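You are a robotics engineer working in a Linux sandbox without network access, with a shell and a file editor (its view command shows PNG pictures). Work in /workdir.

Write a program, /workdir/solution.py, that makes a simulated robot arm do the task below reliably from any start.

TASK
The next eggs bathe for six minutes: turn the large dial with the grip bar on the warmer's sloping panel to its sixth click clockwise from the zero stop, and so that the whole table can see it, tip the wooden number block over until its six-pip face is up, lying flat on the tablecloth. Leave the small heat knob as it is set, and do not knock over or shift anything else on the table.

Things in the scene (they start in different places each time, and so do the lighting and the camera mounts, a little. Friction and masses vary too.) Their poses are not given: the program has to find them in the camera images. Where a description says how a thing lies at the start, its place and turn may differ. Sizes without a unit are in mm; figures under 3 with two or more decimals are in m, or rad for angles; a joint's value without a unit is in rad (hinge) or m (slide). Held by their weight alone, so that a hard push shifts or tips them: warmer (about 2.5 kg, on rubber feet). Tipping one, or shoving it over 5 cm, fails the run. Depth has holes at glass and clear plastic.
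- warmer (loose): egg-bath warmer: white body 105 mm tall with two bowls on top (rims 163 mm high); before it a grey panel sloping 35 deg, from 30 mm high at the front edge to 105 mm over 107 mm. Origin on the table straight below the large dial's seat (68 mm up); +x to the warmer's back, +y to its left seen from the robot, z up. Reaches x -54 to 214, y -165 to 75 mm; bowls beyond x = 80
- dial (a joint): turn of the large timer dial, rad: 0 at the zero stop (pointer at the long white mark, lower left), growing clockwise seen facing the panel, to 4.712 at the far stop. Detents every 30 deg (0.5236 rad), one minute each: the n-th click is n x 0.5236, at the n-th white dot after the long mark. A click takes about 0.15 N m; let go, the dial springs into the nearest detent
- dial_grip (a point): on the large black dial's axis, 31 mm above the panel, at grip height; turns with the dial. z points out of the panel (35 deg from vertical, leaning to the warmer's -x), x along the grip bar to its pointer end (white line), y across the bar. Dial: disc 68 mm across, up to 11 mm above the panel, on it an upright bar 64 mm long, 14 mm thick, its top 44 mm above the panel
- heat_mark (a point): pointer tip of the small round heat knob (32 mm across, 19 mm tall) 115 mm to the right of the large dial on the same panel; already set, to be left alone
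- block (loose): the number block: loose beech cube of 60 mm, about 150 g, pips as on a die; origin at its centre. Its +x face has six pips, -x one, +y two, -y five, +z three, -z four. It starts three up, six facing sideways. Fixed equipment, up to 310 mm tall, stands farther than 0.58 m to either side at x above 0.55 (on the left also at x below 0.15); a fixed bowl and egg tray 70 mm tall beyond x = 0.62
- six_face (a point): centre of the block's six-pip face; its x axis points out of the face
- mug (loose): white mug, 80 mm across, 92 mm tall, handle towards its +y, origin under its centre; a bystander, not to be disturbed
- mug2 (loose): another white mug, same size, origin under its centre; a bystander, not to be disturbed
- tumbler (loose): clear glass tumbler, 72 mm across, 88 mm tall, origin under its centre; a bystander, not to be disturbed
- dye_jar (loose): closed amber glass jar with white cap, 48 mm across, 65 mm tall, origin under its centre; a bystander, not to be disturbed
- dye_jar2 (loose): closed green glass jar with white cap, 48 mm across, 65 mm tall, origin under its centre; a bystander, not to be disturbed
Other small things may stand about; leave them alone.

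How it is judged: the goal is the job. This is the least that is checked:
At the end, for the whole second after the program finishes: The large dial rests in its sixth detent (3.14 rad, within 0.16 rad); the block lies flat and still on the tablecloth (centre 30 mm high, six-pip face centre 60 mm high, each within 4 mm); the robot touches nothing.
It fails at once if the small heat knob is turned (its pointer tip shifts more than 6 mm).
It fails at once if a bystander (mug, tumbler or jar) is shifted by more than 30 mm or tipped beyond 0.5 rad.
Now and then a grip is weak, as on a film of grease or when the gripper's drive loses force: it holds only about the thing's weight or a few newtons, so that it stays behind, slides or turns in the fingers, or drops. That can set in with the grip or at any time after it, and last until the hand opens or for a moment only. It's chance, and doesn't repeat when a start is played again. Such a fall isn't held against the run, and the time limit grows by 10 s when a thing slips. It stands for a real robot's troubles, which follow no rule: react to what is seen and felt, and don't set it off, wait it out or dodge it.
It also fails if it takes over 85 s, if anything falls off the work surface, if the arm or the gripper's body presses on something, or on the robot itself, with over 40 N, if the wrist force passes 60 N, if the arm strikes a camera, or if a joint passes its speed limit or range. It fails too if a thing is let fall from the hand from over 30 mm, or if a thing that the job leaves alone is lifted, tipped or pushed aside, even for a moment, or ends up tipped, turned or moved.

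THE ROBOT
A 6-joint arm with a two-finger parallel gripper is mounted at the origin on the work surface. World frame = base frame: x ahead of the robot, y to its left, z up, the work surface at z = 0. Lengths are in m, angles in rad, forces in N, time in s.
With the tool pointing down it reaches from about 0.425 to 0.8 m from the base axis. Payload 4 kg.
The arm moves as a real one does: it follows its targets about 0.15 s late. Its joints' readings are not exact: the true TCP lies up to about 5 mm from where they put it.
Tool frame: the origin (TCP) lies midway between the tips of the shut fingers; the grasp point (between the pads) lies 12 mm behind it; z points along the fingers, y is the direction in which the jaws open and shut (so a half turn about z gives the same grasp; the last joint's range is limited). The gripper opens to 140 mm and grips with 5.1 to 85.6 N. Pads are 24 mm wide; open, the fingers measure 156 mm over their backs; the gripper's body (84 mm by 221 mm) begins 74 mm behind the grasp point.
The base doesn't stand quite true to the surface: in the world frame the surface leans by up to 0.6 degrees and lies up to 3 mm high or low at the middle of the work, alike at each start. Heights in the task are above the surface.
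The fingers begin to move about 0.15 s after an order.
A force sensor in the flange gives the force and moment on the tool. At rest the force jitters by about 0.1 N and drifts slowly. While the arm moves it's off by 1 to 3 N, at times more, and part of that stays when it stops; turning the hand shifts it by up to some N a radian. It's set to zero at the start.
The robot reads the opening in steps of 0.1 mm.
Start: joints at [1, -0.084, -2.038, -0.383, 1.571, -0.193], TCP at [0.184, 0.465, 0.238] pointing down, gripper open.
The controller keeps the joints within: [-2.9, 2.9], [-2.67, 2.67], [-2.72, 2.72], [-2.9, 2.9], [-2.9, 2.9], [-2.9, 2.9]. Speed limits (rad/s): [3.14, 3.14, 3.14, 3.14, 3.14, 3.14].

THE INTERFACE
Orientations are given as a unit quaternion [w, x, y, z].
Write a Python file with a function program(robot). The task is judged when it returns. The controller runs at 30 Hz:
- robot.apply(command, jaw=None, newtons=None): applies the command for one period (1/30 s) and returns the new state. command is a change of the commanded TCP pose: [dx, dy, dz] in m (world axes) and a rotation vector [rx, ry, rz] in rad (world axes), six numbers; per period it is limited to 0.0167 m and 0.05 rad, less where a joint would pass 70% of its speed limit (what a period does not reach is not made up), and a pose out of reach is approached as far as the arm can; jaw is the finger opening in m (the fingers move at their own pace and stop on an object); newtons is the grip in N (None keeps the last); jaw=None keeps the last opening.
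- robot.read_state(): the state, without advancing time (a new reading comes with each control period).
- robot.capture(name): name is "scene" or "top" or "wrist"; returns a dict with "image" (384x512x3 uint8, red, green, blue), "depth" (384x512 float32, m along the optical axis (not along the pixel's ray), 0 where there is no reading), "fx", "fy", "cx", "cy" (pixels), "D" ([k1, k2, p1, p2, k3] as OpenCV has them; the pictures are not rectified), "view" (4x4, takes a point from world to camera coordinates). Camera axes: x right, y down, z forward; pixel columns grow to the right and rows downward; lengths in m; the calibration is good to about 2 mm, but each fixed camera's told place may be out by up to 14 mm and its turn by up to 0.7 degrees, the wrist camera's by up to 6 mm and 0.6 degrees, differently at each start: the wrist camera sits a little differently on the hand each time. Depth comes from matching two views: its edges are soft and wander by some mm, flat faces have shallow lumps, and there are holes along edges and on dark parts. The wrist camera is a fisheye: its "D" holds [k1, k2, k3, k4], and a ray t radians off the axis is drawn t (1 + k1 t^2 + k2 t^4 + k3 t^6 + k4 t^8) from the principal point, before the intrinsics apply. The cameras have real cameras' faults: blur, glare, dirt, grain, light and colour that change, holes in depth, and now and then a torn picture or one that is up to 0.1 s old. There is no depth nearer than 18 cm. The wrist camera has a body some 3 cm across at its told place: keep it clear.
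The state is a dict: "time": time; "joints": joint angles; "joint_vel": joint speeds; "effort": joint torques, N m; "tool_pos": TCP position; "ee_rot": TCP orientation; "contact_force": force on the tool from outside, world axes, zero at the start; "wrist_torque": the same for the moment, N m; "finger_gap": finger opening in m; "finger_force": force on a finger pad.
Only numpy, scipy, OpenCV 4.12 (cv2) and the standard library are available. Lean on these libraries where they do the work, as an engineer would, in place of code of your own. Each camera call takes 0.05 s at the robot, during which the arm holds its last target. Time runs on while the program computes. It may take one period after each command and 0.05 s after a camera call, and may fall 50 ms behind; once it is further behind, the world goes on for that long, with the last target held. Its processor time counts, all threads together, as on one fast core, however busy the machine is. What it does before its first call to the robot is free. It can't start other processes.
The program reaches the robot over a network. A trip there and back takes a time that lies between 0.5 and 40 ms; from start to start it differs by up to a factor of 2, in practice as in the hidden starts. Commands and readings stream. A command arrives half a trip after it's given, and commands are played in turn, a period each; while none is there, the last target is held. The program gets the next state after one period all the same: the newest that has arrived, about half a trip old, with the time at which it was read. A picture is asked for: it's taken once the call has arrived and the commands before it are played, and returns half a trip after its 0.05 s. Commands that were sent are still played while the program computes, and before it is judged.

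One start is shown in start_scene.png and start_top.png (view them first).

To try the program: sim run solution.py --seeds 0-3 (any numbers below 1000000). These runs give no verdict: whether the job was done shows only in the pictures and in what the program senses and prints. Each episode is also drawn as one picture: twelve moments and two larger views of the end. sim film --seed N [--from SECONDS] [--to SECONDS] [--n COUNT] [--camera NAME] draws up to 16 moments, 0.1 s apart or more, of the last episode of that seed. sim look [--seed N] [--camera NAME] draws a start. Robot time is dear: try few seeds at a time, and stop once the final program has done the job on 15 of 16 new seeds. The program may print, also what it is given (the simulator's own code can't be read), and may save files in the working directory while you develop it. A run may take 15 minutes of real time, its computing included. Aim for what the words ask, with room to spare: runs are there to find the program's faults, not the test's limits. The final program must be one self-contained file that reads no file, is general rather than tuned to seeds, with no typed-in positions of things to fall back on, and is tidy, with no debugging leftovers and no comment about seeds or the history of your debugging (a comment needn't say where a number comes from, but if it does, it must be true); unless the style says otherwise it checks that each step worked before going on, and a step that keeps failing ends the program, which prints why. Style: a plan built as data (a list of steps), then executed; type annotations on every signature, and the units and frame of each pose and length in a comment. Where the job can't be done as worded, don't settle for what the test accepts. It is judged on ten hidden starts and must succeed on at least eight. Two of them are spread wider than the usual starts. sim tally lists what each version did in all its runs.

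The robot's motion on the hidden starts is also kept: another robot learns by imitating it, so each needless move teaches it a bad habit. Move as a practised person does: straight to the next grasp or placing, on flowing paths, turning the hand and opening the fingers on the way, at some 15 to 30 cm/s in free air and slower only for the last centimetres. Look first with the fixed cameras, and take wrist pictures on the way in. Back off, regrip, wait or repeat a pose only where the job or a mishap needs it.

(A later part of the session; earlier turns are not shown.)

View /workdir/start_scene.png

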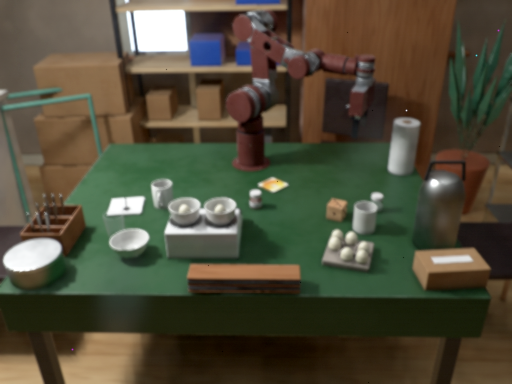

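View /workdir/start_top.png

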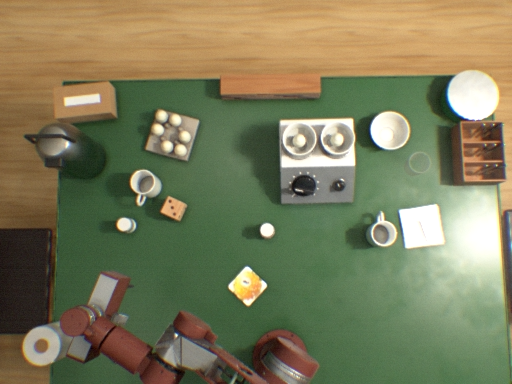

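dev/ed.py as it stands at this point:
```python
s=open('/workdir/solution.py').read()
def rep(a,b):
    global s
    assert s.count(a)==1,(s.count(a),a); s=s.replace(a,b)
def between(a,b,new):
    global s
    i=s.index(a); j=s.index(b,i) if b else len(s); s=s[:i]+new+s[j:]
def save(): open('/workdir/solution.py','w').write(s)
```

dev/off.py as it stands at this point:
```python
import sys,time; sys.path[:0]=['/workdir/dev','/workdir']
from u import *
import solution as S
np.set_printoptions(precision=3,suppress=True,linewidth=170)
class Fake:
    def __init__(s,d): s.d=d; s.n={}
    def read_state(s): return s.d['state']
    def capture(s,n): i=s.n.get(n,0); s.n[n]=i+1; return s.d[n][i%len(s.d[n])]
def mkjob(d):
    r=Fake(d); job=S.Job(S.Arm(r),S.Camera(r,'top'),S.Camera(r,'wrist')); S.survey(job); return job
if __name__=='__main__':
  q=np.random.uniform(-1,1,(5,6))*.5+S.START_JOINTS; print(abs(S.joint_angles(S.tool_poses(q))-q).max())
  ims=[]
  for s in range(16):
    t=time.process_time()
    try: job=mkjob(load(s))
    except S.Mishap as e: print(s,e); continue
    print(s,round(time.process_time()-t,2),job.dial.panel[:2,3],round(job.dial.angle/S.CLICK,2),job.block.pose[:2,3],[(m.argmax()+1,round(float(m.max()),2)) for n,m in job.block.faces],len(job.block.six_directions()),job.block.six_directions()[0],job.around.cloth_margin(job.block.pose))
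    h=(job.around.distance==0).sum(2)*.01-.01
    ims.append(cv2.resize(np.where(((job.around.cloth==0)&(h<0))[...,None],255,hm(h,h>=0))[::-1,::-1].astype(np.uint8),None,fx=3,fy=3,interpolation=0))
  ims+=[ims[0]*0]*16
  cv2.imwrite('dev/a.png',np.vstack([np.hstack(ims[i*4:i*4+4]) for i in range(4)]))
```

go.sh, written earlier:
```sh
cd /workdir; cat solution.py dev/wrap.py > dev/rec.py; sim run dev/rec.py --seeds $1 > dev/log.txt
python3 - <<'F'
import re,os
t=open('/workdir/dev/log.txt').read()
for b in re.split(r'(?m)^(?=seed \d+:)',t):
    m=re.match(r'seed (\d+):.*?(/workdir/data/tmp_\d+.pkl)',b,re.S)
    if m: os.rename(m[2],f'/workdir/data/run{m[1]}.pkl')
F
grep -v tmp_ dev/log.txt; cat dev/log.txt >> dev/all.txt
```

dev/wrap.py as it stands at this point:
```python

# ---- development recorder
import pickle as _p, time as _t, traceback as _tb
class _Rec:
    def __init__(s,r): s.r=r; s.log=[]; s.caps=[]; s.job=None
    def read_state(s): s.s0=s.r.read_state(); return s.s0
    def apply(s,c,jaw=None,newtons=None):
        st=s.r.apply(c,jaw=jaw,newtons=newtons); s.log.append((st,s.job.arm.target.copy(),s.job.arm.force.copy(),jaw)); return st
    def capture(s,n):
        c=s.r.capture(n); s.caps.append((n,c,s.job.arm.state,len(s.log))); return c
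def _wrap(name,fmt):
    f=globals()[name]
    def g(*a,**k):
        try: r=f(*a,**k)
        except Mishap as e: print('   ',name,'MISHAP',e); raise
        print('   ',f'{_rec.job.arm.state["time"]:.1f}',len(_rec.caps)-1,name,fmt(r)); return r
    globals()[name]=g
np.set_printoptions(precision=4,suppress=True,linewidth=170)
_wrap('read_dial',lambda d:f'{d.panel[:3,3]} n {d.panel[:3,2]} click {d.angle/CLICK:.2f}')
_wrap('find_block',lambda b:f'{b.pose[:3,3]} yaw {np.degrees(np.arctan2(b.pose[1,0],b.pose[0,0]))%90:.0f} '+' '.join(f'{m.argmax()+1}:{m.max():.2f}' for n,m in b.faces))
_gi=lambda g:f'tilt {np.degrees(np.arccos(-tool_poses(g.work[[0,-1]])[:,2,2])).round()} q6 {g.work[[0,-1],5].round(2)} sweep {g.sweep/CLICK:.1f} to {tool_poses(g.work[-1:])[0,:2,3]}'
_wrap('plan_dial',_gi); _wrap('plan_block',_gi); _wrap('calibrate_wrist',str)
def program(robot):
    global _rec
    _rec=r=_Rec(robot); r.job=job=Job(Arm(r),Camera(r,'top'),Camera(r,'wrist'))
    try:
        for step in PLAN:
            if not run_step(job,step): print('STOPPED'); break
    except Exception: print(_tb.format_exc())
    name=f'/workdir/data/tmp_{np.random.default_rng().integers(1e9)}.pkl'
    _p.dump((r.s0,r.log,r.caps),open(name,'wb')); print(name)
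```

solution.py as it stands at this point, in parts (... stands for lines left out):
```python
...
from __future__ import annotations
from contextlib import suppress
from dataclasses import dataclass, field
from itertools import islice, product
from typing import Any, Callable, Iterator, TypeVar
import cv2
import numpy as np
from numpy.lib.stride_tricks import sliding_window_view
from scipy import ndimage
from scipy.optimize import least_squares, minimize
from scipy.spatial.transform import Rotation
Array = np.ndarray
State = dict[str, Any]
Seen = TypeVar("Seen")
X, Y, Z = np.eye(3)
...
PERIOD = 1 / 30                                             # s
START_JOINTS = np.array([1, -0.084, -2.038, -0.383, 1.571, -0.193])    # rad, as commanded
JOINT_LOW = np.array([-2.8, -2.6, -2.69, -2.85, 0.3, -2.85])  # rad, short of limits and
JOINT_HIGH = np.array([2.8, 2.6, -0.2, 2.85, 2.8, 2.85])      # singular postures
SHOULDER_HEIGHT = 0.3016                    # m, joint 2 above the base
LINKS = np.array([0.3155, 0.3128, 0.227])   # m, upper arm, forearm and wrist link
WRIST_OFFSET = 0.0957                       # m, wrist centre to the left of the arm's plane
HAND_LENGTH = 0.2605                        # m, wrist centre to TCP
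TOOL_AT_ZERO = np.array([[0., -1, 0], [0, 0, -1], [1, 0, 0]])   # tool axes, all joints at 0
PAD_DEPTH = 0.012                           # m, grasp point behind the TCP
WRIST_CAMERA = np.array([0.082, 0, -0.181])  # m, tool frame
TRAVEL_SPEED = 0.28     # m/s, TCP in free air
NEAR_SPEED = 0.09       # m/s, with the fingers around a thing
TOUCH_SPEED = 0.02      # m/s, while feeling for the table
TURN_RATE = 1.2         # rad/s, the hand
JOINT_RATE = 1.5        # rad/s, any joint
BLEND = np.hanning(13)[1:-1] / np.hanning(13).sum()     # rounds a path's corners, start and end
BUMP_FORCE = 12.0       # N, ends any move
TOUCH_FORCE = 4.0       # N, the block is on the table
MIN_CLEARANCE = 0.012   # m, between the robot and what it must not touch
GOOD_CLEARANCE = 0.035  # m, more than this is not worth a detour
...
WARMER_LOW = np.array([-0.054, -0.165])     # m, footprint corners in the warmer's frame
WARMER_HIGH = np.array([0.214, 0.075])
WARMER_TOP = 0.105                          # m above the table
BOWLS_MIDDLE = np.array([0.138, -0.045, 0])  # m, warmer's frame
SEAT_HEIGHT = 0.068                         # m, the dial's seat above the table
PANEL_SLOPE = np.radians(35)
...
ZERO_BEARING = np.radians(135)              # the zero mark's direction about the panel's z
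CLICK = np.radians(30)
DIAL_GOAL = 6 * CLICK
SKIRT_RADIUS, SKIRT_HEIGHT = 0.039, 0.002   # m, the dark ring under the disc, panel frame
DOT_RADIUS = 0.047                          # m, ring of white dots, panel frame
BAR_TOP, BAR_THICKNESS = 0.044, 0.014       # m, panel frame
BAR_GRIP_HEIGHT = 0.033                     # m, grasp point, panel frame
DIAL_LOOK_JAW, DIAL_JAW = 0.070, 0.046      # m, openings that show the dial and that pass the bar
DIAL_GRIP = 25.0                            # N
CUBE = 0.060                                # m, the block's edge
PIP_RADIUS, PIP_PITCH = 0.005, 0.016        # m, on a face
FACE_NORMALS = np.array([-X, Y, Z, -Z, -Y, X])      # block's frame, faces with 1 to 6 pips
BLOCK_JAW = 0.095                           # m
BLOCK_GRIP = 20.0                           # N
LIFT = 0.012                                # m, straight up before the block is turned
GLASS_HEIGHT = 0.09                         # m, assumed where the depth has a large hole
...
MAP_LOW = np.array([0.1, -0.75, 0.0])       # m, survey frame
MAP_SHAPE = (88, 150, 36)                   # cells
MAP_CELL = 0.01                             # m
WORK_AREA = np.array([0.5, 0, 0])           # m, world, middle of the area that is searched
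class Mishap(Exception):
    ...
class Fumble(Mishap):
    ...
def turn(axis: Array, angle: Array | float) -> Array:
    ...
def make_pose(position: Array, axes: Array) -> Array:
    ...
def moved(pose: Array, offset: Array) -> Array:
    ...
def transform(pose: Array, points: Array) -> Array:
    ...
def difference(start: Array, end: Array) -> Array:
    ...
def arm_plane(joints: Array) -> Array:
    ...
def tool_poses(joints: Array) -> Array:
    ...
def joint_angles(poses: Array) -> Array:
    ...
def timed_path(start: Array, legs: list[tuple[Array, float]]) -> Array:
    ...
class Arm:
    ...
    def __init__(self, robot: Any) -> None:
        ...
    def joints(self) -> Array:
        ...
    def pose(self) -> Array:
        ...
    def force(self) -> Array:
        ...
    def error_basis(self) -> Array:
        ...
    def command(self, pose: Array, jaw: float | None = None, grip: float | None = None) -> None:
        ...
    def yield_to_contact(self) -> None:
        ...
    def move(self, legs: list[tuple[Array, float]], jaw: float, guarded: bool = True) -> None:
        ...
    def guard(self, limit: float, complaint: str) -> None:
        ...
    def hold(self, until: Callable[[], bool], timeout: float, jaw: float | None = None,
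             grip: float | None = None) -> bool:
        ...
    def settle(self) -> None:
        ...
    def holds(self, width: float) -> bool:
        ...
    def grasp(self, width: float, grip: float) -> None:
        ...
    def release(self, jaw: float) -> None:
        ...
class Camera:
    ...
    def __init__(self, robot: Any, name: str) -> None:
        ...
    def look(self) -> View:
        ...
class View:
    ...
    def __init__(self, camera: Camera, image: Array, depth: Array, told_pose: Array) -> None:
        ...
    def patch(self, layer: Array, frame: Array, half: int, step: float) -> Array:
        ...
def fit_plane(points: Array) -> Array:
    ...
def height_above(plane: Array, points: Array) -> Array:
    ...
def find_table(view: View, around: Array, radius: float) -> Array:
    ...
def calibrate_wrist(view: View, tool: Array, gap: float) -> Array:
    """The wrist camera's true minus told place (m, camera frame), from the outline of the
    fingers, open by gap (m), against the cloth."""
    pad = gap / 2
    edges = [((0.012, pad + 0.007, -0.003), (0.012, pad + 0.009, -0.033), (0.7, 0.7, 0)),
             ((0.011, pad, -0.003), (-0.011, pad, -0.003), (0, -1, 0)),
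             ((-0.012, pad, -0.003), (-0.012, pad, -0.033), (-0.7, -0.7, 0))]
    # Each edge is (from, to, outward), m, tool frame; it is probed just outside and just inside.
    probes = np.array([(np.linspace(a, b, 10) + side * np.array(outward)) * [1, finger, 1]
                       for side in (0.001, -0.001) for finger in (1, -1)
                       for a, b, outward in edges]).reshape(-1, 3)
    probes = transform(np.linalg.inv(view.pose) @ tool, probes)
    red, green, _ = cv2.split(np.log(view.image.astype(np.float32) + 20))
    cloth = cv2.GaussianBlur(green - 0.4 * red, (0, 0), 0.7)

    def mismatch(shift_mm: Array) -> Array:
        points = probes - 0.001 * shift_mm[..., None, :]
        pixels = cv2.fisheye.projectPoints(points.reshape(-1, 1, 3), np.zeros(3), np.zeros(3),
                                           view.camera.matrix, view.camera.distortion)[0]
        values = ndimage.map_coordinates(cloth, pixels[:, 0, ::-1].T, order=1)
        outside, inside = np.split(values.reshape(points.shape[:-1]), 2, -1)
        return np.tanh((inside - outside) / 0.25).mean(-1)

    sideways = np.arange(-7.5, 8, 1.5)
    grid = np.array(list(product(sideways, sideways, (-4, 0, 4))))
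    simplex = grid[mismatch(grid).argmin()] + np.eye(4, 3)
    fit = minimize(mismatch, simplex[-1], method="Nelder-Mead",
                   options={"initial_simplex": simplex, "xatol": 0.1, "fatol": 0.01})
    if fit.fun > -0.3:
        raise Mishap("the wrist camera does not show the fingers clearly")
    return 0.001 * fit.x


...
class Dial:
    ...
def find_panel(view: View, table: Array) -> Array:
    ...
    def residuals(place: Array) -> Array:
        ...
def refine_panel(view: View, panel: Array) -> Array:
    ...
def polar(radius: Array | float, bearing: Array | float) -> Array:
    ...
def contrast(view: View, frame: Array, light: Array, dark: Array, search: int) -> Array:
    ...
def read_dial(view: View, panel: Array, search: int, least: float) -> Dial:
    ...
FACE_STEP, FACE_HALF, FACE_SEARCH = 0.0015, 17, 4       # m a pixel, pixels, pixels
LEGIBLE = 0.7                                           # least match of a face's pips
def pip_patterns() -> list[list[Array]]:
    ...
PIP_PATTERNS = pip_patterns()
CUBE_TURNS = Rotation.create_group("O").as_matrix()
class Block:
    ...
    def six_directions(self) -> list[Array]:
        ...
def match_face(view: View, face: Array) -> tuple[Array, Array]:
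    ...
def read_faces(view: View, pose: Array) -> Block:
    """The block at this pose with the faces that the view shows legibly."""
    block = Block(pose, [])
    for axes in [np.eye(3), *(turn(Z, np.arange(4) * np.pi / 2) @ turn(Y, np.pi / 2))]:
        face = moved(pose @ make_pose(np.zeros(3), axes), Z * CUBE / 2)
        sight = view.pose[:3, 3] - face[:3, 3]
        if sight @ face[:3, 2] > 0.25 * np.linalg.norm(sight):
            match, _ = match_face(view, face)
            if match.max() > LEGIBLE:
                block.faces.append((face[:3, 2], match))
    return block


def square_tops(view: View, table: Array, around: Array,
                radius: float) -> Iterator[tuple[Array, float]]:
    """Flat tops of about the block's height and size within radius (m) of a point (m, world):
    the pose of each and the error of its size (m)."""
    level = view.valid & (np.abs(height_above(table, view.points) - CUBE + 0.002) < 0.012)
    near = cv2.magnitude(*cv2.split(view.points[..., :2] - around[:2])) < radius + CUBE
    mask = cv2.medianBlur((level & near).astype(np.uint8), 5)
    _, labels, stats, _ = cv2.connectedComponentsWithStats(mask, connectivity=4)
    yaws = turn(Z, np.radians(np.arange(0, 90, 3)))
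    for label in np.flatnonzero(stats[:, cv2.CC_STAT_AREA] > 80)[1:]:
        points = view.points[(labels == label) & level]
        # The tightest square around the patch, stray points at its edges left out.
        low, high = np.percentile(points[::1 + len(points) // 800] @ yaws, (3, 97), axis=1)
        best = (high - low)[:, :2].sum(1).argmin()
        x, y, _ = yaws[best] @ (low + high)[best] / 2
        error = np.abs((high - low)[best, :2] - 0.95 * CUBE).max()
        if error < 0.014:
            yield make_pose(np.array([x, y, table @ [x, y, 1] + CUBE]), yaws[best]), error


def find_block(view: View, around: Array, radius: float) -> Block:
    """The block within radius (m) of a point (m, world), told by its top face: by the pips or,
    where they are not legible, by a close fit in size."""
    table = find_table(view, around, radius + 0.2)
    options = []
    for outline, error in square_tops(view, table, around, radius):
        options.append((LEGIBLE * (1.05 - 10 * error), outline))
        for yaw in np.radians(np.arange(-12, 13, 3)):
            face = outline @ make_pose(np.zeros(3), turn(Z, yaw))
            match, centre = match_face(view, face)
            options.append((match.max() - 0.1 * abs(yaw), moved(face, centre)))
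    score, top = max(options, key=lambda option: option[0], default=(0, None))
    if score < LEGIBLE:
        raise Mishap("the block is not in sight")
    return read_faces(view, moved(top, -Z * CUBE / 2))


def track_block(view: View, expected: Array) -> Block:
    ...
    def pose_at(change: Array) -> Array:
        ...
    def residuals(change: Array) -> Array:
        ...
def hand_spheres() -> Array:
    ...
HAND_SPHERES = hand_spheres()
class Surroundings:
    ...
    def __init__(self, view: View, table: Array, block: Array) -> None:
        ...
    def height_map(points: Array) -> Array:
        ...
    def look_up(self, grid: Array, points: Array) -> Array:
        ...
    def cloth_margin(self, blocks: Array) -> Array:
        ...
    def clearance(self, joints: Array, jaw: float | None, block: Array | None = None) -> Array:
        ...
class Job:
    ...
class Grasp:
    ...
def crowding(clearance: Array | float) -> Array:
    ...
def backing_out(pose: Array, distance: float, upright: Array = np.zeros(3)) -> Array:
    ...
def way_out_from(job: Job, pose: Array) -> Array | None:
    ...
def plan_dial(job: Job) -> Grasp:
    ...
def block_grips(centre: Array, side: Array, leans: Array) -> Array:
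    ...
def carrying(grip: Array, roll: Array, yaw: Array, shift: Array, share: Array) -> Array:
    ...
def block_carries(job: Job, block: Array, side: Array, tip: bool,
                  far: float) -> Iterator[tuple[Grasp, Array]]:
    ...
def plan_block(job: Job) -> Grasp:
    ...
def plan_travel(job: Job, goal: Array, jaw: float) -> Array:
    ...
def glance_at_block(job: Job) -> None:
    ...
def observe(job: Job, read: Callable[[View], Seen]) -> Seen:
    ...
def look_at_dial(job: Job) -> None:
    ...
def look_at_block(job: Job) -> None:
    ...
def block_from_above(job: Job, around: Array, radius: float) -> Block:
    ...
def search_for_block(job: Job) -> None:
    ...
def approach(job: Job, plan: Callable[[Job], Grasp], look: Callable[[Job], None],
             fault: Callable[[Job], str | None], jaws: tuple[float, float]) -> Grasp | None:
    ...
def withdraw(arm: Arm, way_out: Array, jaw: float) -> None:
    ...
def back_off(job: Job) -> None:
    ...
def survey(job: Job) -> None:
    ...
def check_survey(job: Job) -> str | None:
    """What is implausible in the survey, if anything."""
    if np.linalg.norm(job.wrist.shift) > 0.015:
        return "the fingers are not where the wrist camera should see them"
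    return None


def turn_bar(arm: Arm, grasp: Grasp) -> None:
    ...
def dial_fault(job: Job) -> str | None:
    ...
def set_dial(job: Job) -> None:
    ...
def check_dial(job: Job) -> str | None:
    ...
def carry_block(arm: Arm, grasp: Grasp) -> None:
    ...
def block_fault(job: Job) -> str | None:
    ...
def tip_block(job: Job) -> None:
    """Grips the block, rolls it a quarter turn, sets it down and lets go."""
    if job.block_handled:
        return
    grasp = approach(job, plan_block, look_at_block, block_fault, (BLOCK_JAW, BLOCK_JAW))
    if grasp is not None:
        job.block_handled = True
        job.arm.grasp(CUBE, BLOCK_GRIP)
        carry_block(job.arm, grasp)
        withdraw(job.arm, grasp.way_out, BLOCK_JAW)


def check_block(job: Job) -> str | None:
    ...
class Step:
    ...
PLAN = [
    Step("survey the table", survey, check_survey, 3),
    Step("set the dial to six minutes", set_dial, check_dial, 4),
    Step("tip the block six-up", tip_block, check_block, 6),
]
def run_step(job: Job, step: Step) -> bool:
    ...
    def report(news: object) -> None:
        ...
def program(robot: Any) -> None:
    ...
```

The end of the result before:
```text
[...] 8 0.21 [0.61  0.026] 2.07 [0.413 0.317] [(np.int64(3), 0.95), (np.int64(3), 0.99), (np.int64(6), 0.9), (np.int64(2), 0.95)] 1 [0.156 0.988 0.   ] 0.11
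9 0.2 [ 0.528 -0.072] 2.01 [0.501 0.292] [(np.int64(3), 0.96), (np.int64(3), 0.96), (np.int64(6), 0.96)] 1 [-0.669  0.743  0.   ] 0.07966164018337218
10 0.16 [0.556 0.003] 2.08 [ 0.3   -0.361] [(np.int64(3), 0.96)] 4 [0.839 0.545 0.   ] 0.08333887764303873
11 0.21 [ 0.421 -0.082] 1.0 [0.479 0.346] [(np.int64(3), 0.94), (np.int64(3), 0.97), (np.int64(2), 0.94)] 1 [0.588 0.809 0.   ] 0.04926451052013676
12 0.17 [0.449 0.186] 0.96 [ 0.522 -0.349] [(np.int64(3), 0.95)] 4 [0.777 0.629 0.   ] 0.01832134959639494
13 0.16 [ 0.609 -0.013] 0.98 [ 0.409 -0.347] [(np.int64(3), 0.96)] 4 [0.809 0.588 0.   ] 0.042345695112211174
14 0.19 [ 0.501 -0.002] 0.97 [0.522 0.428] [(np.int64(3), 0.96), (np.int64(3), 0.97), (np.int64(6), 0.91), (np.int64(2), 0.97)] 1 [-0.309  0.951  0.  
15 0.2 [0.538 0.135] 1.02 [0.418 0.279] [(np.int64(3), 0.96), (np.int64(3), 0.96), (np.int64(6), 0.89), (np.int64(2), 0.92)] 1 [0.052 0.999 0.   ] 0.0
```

```bash
cd /workdir; cat > dev/e2.py <<'E'
from ed import *
rep("if error < 0.014:","if error < 0.02:")
rep("np.arange(-12, 13, 3)","np.arange(-18, 19, 3)")
rep("""        if sight @ face[:3, 2] > 0.25 * np.linalg.norm(sight):
""","""        pixels_across = view.camera.matrix[0, 0] * CUBE * (sight @ face[:3, 2]) / (sight @ sight)
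        if pixels_across > 8:
""")
rep("""    if fit.fun > -0.3:
        raise Mishap("the wrist camera does not show the fingers clearly")
    return 0.001 * fit.x
""","""    return 0.001 * fit.x if fit.fun < -0.35 else np.zeros(3)
""")
rep("fingers, open by gap (m), against the cloth.","fingers, open by gap (m), against the cloth; zero if they do not show clearly.")
rep("""    if np.linalg.norm(job.wrist.shift) > 0.015:
        return "the fingers are not where the wrist camera should see them"
""","""    for name, pose in (("dial", job.dial.panel), ("block", job.block.pose)):
        if not 0.33 < np.linalg.norm(pose[:2, 3]) < 0.88:       # m from the base's axis
            return f"the {name} seems to be out of reach"
""")
rep("""    if job.block_handled:
        return
""","""    if job.block_handled:       # its whereabouts are unknown: the check has to find it first
        return
""")
save()
E
(cd dev; python3 e2.py); sed -i "s/^_wrap('plan_dial'/_wrap('track_block',lambda b:f'{b.pose[:3,3]} '+' '.join(f'{m.argmax()+1}:{m.max():.2f}' for n,m in b.faces))\n_wrap('plan_dial'/" dev/wrap.py; python3 dev/off.py | cut -c1-130 | head -8; bash dev/go.sh 4,6,9,12,14,7 | grep -v "too little\|calibrate\|printed"
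```

```text
6.661338147750939e-16
0 0.19 [ 0.49  -0.021] 1.03 [ 0.496 -0.407] [(np.int64(3), 0.96)] 4 [0.978 0.208 0.   ] 0.021502500750361968
1 0.18 [0.574 0.099] 3.06 [ 0.436 -0.267] [(np.int64(3), 0.97)] 4 [0.259 0.966 0.   ] 0.07052850374138052
2 0.19 [0.59  0.074] 2.02 [ 0.449 -0.328] [(np.int64(3), 0.96)] 4 [0.407 0.914 0.   ] 0.052552805587573685
3 0.17 [0.497 0.079] 2.06 [ 0.41 -0.45] [(np.int64(3), 0.94)] 4 [0.5   0.866 0.   ] 0.027474320456726507
4 0.18 [0.545 0.019] 2.03 [ 0.382 -0.266] [(np.int64(3), 0.95)] 4 [0.777 0.629 0.   ] 0.11691389105147859
5 0.23 [0.595 0.003] 2.55 [0.483 0.299] [(np.int64(3), 0.95), (np.int64(3), 0.97), (np.int64(2), 0.94)] 1 [0.588 0.809 0.   ] 0.15
6 0.29 [0.521 0.103] 2.99 [0.41  0.211] [(np.int64(3), 0.98), (np.int64(6), 0.88)] 1 [0.309 0.951 0.   ] 0.05084045930383277
seed 4: ran (16.31 s, 0.12 s of it while the program computed)
  peaks (forces smoothed over 0.04 s; joint_speed as a share of its limit): {'wrist_N': 6.87, 'joint_speed': 0.48}
        0.0 2 read_dial [0.5445 0.019  0.0577] n [-0.5284  0.2231  0.8192] click 2.03
        0.0 2 find_block [ 0.3811 -0.2664  0.0212] yaw 39 3:0.97
    0.0 s, survey the table: done
        0.0 3 plan_dial tilt [35. 35.] q6 [-0.99  1.09] sweep 4.0 to [0.5334 0.0236]
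        3.1 4 read_dial [0.5569 0.0183 0.0715] n [-0.5343  0.212   0.8183] click 2.01
        3.1 5 plan_dial tilt [35. 35.] q6 [-1.03  1.06] sweep 4.0 to [0.5456 0.0227]
        7.9 6 read_dial [0.5572 0.0193 0.0712] n [-0.5336  0.2049  0.8205] click 6.01
        7.9 7 find_block [ 0.3999 -0.2696  0.0326] yaw 42 3:0.76 6:0.95 2:0.84
        7.9 7 track_block [ 0.3999 -0.2696  0.0326] 3:0.76 6:0.95 2:0.84
    7.9 s, set the dial to six minutes: done
        7.9 7 plan_block tilt [45. 45.] q6 [2.14 1.17] sweep 0.0 to [ 0.4001 -0.2618]
        10.2 8 find_block [ 0.3975 -0.2706  0.0321] yaw 42 3:0.96 6:0.93
        10.2 8 track_block [ 0.3975 -0.2706  0.0321] 3:0.96 6:0.93
        10.2 8 plan_block tilt [45. 45.] q6 [2.09 1.11] sweep 0.0 to [ 0.4038 -0.2649]
        14.9 9 find_block [ 0.3981 -0.2717  0.0341] yaw 42 6:0.95 3:0.97
    14.9 s, tip the block six-up: done
seed 6: ran (16.57 s, 0.17 s of it while the program computed)
  peaks (forces smoothed over 0.04 s; joint_speed as a share of its limit): {'wrist_N': 8.74, 'joint_speed': 0.48}
        0.0 2 read_dial [0.5209 0.1026 0.0726] n [-0.555   0.1449  0.8192] click 2.99
        0.0 2 find_block [0.4106 0.2115 0.0354] yaw 72 3:0.97
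        find_block MISHAP the block is not in sight
        0.0 3 track_block [0.4152 0.2235 0.0337] 6:0.86
    0.0 s, survey the table: done
        0.0 3 plan_dial tilt [35. 35.] q6 [-0.47  1.1 ] sweep 3.0 to [0.5092 0.1057]
        2.9 4 read_dial [0.5254 0.112  0.0726] n [-0.5537  0.1334  0.8219] click 3.01
        2.9 4 plan_dial tilt [35. 35.] q6 [-0.46  1.1 ] sweep 3.0 to [0.5138 0.1148]
        7.1 5 read_dial [0.526  0.1124 0.073 ] n [-0.5559  0.1335  0.8205] click 6.01
    7.1 s, set the dial to six minutes: done
        7.1 5 plan_block tilt [45. 45.] q6 [-0.56 -1.51] sweep 0.0 to [0.3749 0.3094]
        10.1 6 find_block [0.4156 0.222  0.0349] yaw 72 3:0.96 6:0.90
        10.1 6 track_block [0.4156 0.222  0.0349] 3:0.96 6:0.90
        10.1 6 plan_block tilt [45. 45.] q6 [-0.56 -1.51] sweep 0.0 to [0.3753 0.3104]
        15.2 7 find_block [0.3779 0.3033 0.0367] yaw 3 6:0.97
    15.2 s, tip the block six-up: done
seed 9: ran (22.59 s, 0.23 s of it while the program computed)
  peaks (forces smoothed over 0.04 s; joint_speed as a share of its limit): {'wrist_N': 5.7, 'joint_speed': 0.47}
        0.0 2 read_dial [ 0.5282 -0.0717  0.071 ] n [-0.5429  0.1852  0.8192] click 2.01
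        0.0 2 find_block [0.5013 0.2926 0.0337] yaw 42 3:0.97
        0.0 3 find_block [0.4872 0.293  0.0354] yaw 45 3:0.97 6:0.92
        0.0 3 track_block [0.4872 0.293  0.0354] 3:0.97 6:0.92
    0.0 s, survey the table: done
        0.0 3 plan_dial tilt [35. 35.] q6 [-1.29  0.8 ] sweep 4.0 to [ 0.5168 -0.0678]
        3.5 4 read_dial [ 0.5168 -0.0758  0.0726] n [-0.5471  0.1733  0.8189] click 2.00
        3.5 4 plan_dial tilt [35. 35.] q6 [-1.34  0.76] sweep 4.0 to [ 0.5054 -0.0722]
        8.1 5 read_dial [ 0.5168 -0.0766  0.0726] n [-0.5458  0.186   0.817 ] click 5.98
    8.1 s, set the dial to six minutes: done
        8.1 5 plan_block tilt [0. 0.] q6 [-0.37 -0.72] sweep 0.0 to [0.49   0.2884]
        10.4 6 find_block [0.4876 0.2887 0.0361] yaw 42 3:0.96 5:0.86
        10.4 6 track_block [0.4876 0.2887 0.0361] 3:0.96 5:0.86
        10.4 6 plan_block tilt [0. 0.] q6 [-0.37 -0.72] sweep 0.0 to [0.4876 0.2887]
        14.2 7 find_block [0.4889 0.2897 0.0361] yaw 63 3:0.97 5:0.88
    14.2 s, tip the block six-up: the six is not up
        14.2 7 plan_block tilt [45. 45.] q6 [-2.18 -2.39] sweep 0.0 to [0.4831 0.296 ]
        16.4 8 find_block [0.4867 0.2904 0.0347] yaw 63 3:0.96 6:0.96
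        16.4 8 track_block [0.4867 0.2904 0.0347] 3:0.96 6:0.96
        16.4 8 plan_block tilt [45. 45.] q6 [-2.17 -2.38] sweep 0.0 to [0.4809 0.2966]
        21.2 9 find_block [0.4858 0.2916 0.0361] yaw 42 6:0.96
    21.2 s, tip the block six-up: done
seed 12: ran (24.02 s, 0.17 s of it while the program computed)
  peaks (forces smoothed over 0.04 s; joint_speed as a share of its limit): {'wrist_N': 8.95, 'joint_speed': 0.48}
        0.0 2 read_dial [0.4491 0.1856 0.0643] n [-0.5736 -0.0048  0.8192] click 0.95
        0.0 2 find_block [ 0.5222 -0.3506  0.0217] yaw 39 3:0.96
    0.0 s, survey the table: done
        0.0 3 plan_dial tilt [35. 35.] q6 [-1.63  1.01] sweep 5.0 to [0.4371 0.1855]
        2.2 4 read_dial [0.4477 0.1747 0.0722] n [-0.5684 -0.0201  0.8225] click 1.06
        2.2 5 plan_dial tilt [35. 35.] q6 [-1.63  0.95] sweep 4.9 to [0.4357 0.1742]
        8.4 6 read_dial [0.4485 0.177  0.0726] n [-0.5745 -0.0277  0.818 ] click 6.06
        8.4 7 find_block [ 0.5266 -0.3609  0.0274] yaw 42 3:0.95 6:0.92 2:0.92
        8.4 7 track_block [ 0.5266 -0.3609  0.0274] 3:0.95 6:0.92 2:0.92
    8.4 s, set the dial to six minutes: done
        8.4 7 plan_block tilt [20. 20.] q6 [0.14 0.21] sweep 0.0 to [ 0.5233 -0.3148]
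        11.2 8 find_block [ 0.524  -0.3612  0.0319] yaw 39 3:0.97
        11.2 8 track_block [ 0.524  -0.3612  0.0319] 3:0.97
        11.2 8 plan_block tilt [20. 20.] q6 [0.15 0.22] sweep 0.0 to [ 0.5266 -0.3144]
        15.1 9 find_block [ 0.5263 -0.3125  0.032 ] yaw 39 3:0.95
        find_block MISHAP the block is not in sight
    15.1 s, tip the block six-up: the six is not up
        15.1 10 plan_block tilt [0. 0.] q6 [0.2  0.21] sweep 0.0 to [ 0.4763 -0.2625]
        15.9 11 find_block [ 0.5259 -0.3127  0.0321] yaw 39 3:0.93 5:0.86
        15.9 11 track_block [ 0.5259 -0.3127  0.0321] 3:0.93 5:0.86
        15.9 11 plan_block tilt [45. 45.] q6 [-0.97 -1.8 ] sweep 0.0 to [ 0.4925 -0.3074]
        17.9 12 find_block [ 0.5252 -0.3124  0.0315] yaw 39 3:0.73 6:0.93
        17.9 12 track_block [ 0.5252 -0.3124  0.0315] 3:0.73 6:0.93
        17.9 12 plan_block tilt [45. 45.] q6 [-0.97 -1.8 ] sweep 0.0 to [ 0.4918 -0.3071]
        22.7 13 find_block [ 0.487  -0.3138  0.0322] yaw 39 6:0.97
    22.7 s, tip the block six-up: done
seed 14: ran (22.72 s, 0.16 s of it while the program computed)
  peaks (forces smoothed over 0.04 s; joint_speed as a share of its limit): {'wrist_N': 6.3, 'joint_speed': 0.48}
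        0.0 2 read_dial [ 0.501  -0.0018  0.0704] n [-0.5514  0.1578  0.8192] click 0.96
        0.0 2 find_block [0.5227 0.4275 0.0338] yaw 18 3:0.95
        0.0 3 find_block [0.5281 0.4201 0.0346] yaw 18 3:0.97 6:0.90 2:0.97
        0.0 3 track_block [0.5281 0.4201 0.0346] 3:0.97 6:0.90 2:0.97
    0.0 s, survey the table: done
        0.0 3 plan_dial tilt [35. 35.] q6 [-1.75  0.89] sweep 5.0 to [0.4894 0.0016]
        3.0 4 read_dial [ 0.5058 -0.0125  0.0725] n [-0.5498  0.1507  0.8216] click 1.02
        3.0 4 plan_dial tilt [35. 35.] q6 [-1.76  0.85] sweep 5.0 to [ 0.4942 -0.0093]
        8.3 5 read_dial [ 0.507  -0.0122  0.073 ] n [-0.557   0.152   0.8165] click 6.00
    8.3 s, set the dial to six minutes: done
        8.3 5 plan_block tilt [0. 0.] q6 [ 0.21 -0.14] sweep 0.0 to [0.5275 0.4167]
        10.6 6 find_block [0.5301 0.4182 0.0363] yaw 18 3:0.95 5:0.94
        10.6 6 track_block [0.5301 0.4182 0.0363] 3:0.95 5:0.94
        10.6 6 plan_block tilt [0. 0.] q6 [ 0.21 -0.14] sweep 0.0 to [0.5301 0.4182]
        14.7 7 find_block [0.5306 0.4192 0.0363] yaw 39 3:0.97 5:0.92
    14.7 s, tip the block six-up: the six is not up
        14.7 7 plan_block tilt [35. 55.] q6 [-1.5  -2.31] sweep 0.0 to [0.4844 0.3868]
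        16.6 8 find_block [0.5287 0.4191 0.0354] yaw 39 3:0.97 6:0.91
        16.6 8 track_block [0.5287 0.4191 0.0354] 3:0.97 6:0.91
        16.6 8 plan_block tilt [35. 55.] q6 [-1.5  -2.31] sweep 0.0 to [0.4826 0.3867]
        21.4 9 find_block [0.4881 0.38   0.036 ] yaw 39 6:0.94 3:0.80
    21.4 s, tip the block six-up: done
seed 7: ran (16.16 s, 0.12 s of it while the program computed)
  peaks (forces smoothed over 0.04 s; joint_speed as a share of its limit): {'wrist_N': 5.97, 'joint_speed': 0.48}
        0.0 2 read_dial [ 0.5323 -0.0096  0.0706] n [-0.5736  0.0043  0.8192] click 2.94
        0.0 2 find_block [ 0.4484 -0.4405  0.0316] yaw 21 3:0.94
    0.0 s, survey the table: done
        0.0 3 plan_dial tilt [29. 29.] q6 [-0.96  0.47] sweep 3.1 to [ 0.5189 -0.008 ]
        3.1 4 read_dial [ 0.5309 -0.0059  0.0729] n [-0.5695  0.0073  0.822 ] click 3.01
        3.1 5 plan_dial tilt [35. 35.] q6 [-1.    0.57] sweep 3.0 to [ 0.5189 -0.0058]
        7.4 6 read_dial [ 0.5306 -0.0055  0.0726] n [-0.5698  0.0033  0.8218] click 6.00
        find_block MISHAP the block is not in sight
        7.4 7 track_block [ 0.4484 -0.438   0.0352] 3:0.97 6:0.94
    7.4 s, set the dial to six minutes: done
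        7.4 7 plan_block tilt [35. 55.] q6 [0.3  0.49] sweep 0.0 to [ 0.4502 -0.4276]
        9.6 8 find_block [ 0.4437 -0.4374  0.0343] yaw 21 3:0.97 6:0.83
        9.6 8 track_block [ 0.4437 -0.4374  0.0343] 3:0.97 6:0.83
        9.6 8 plan_block tilt [35. 55.] q6 [0.29 0.48] sweep 0.0 to [ 0.4469 -0.4281]
        14.8 9 find_block [ 0.4445 -0.4357  0.0343] yaw 72 6:0.97 3:0.96
    14.8 s, tip the block six-up: done
seed 4 drawn, picture: /workdir/pics/film_29_4.png
seed 6 drawn, picture: /workdir/pics/film_29_6.png
seed 7 drawn, picture: /workdir/pics/film_29_7.png
seed 9 drawn, picture: /workdir/pics/film_29_9.png
seed 12 drawn, picture: /workdir/pics/film_29_12.png
seed 14 drawn, picture: /workdir/pics/film_29_14.png
6 run
```

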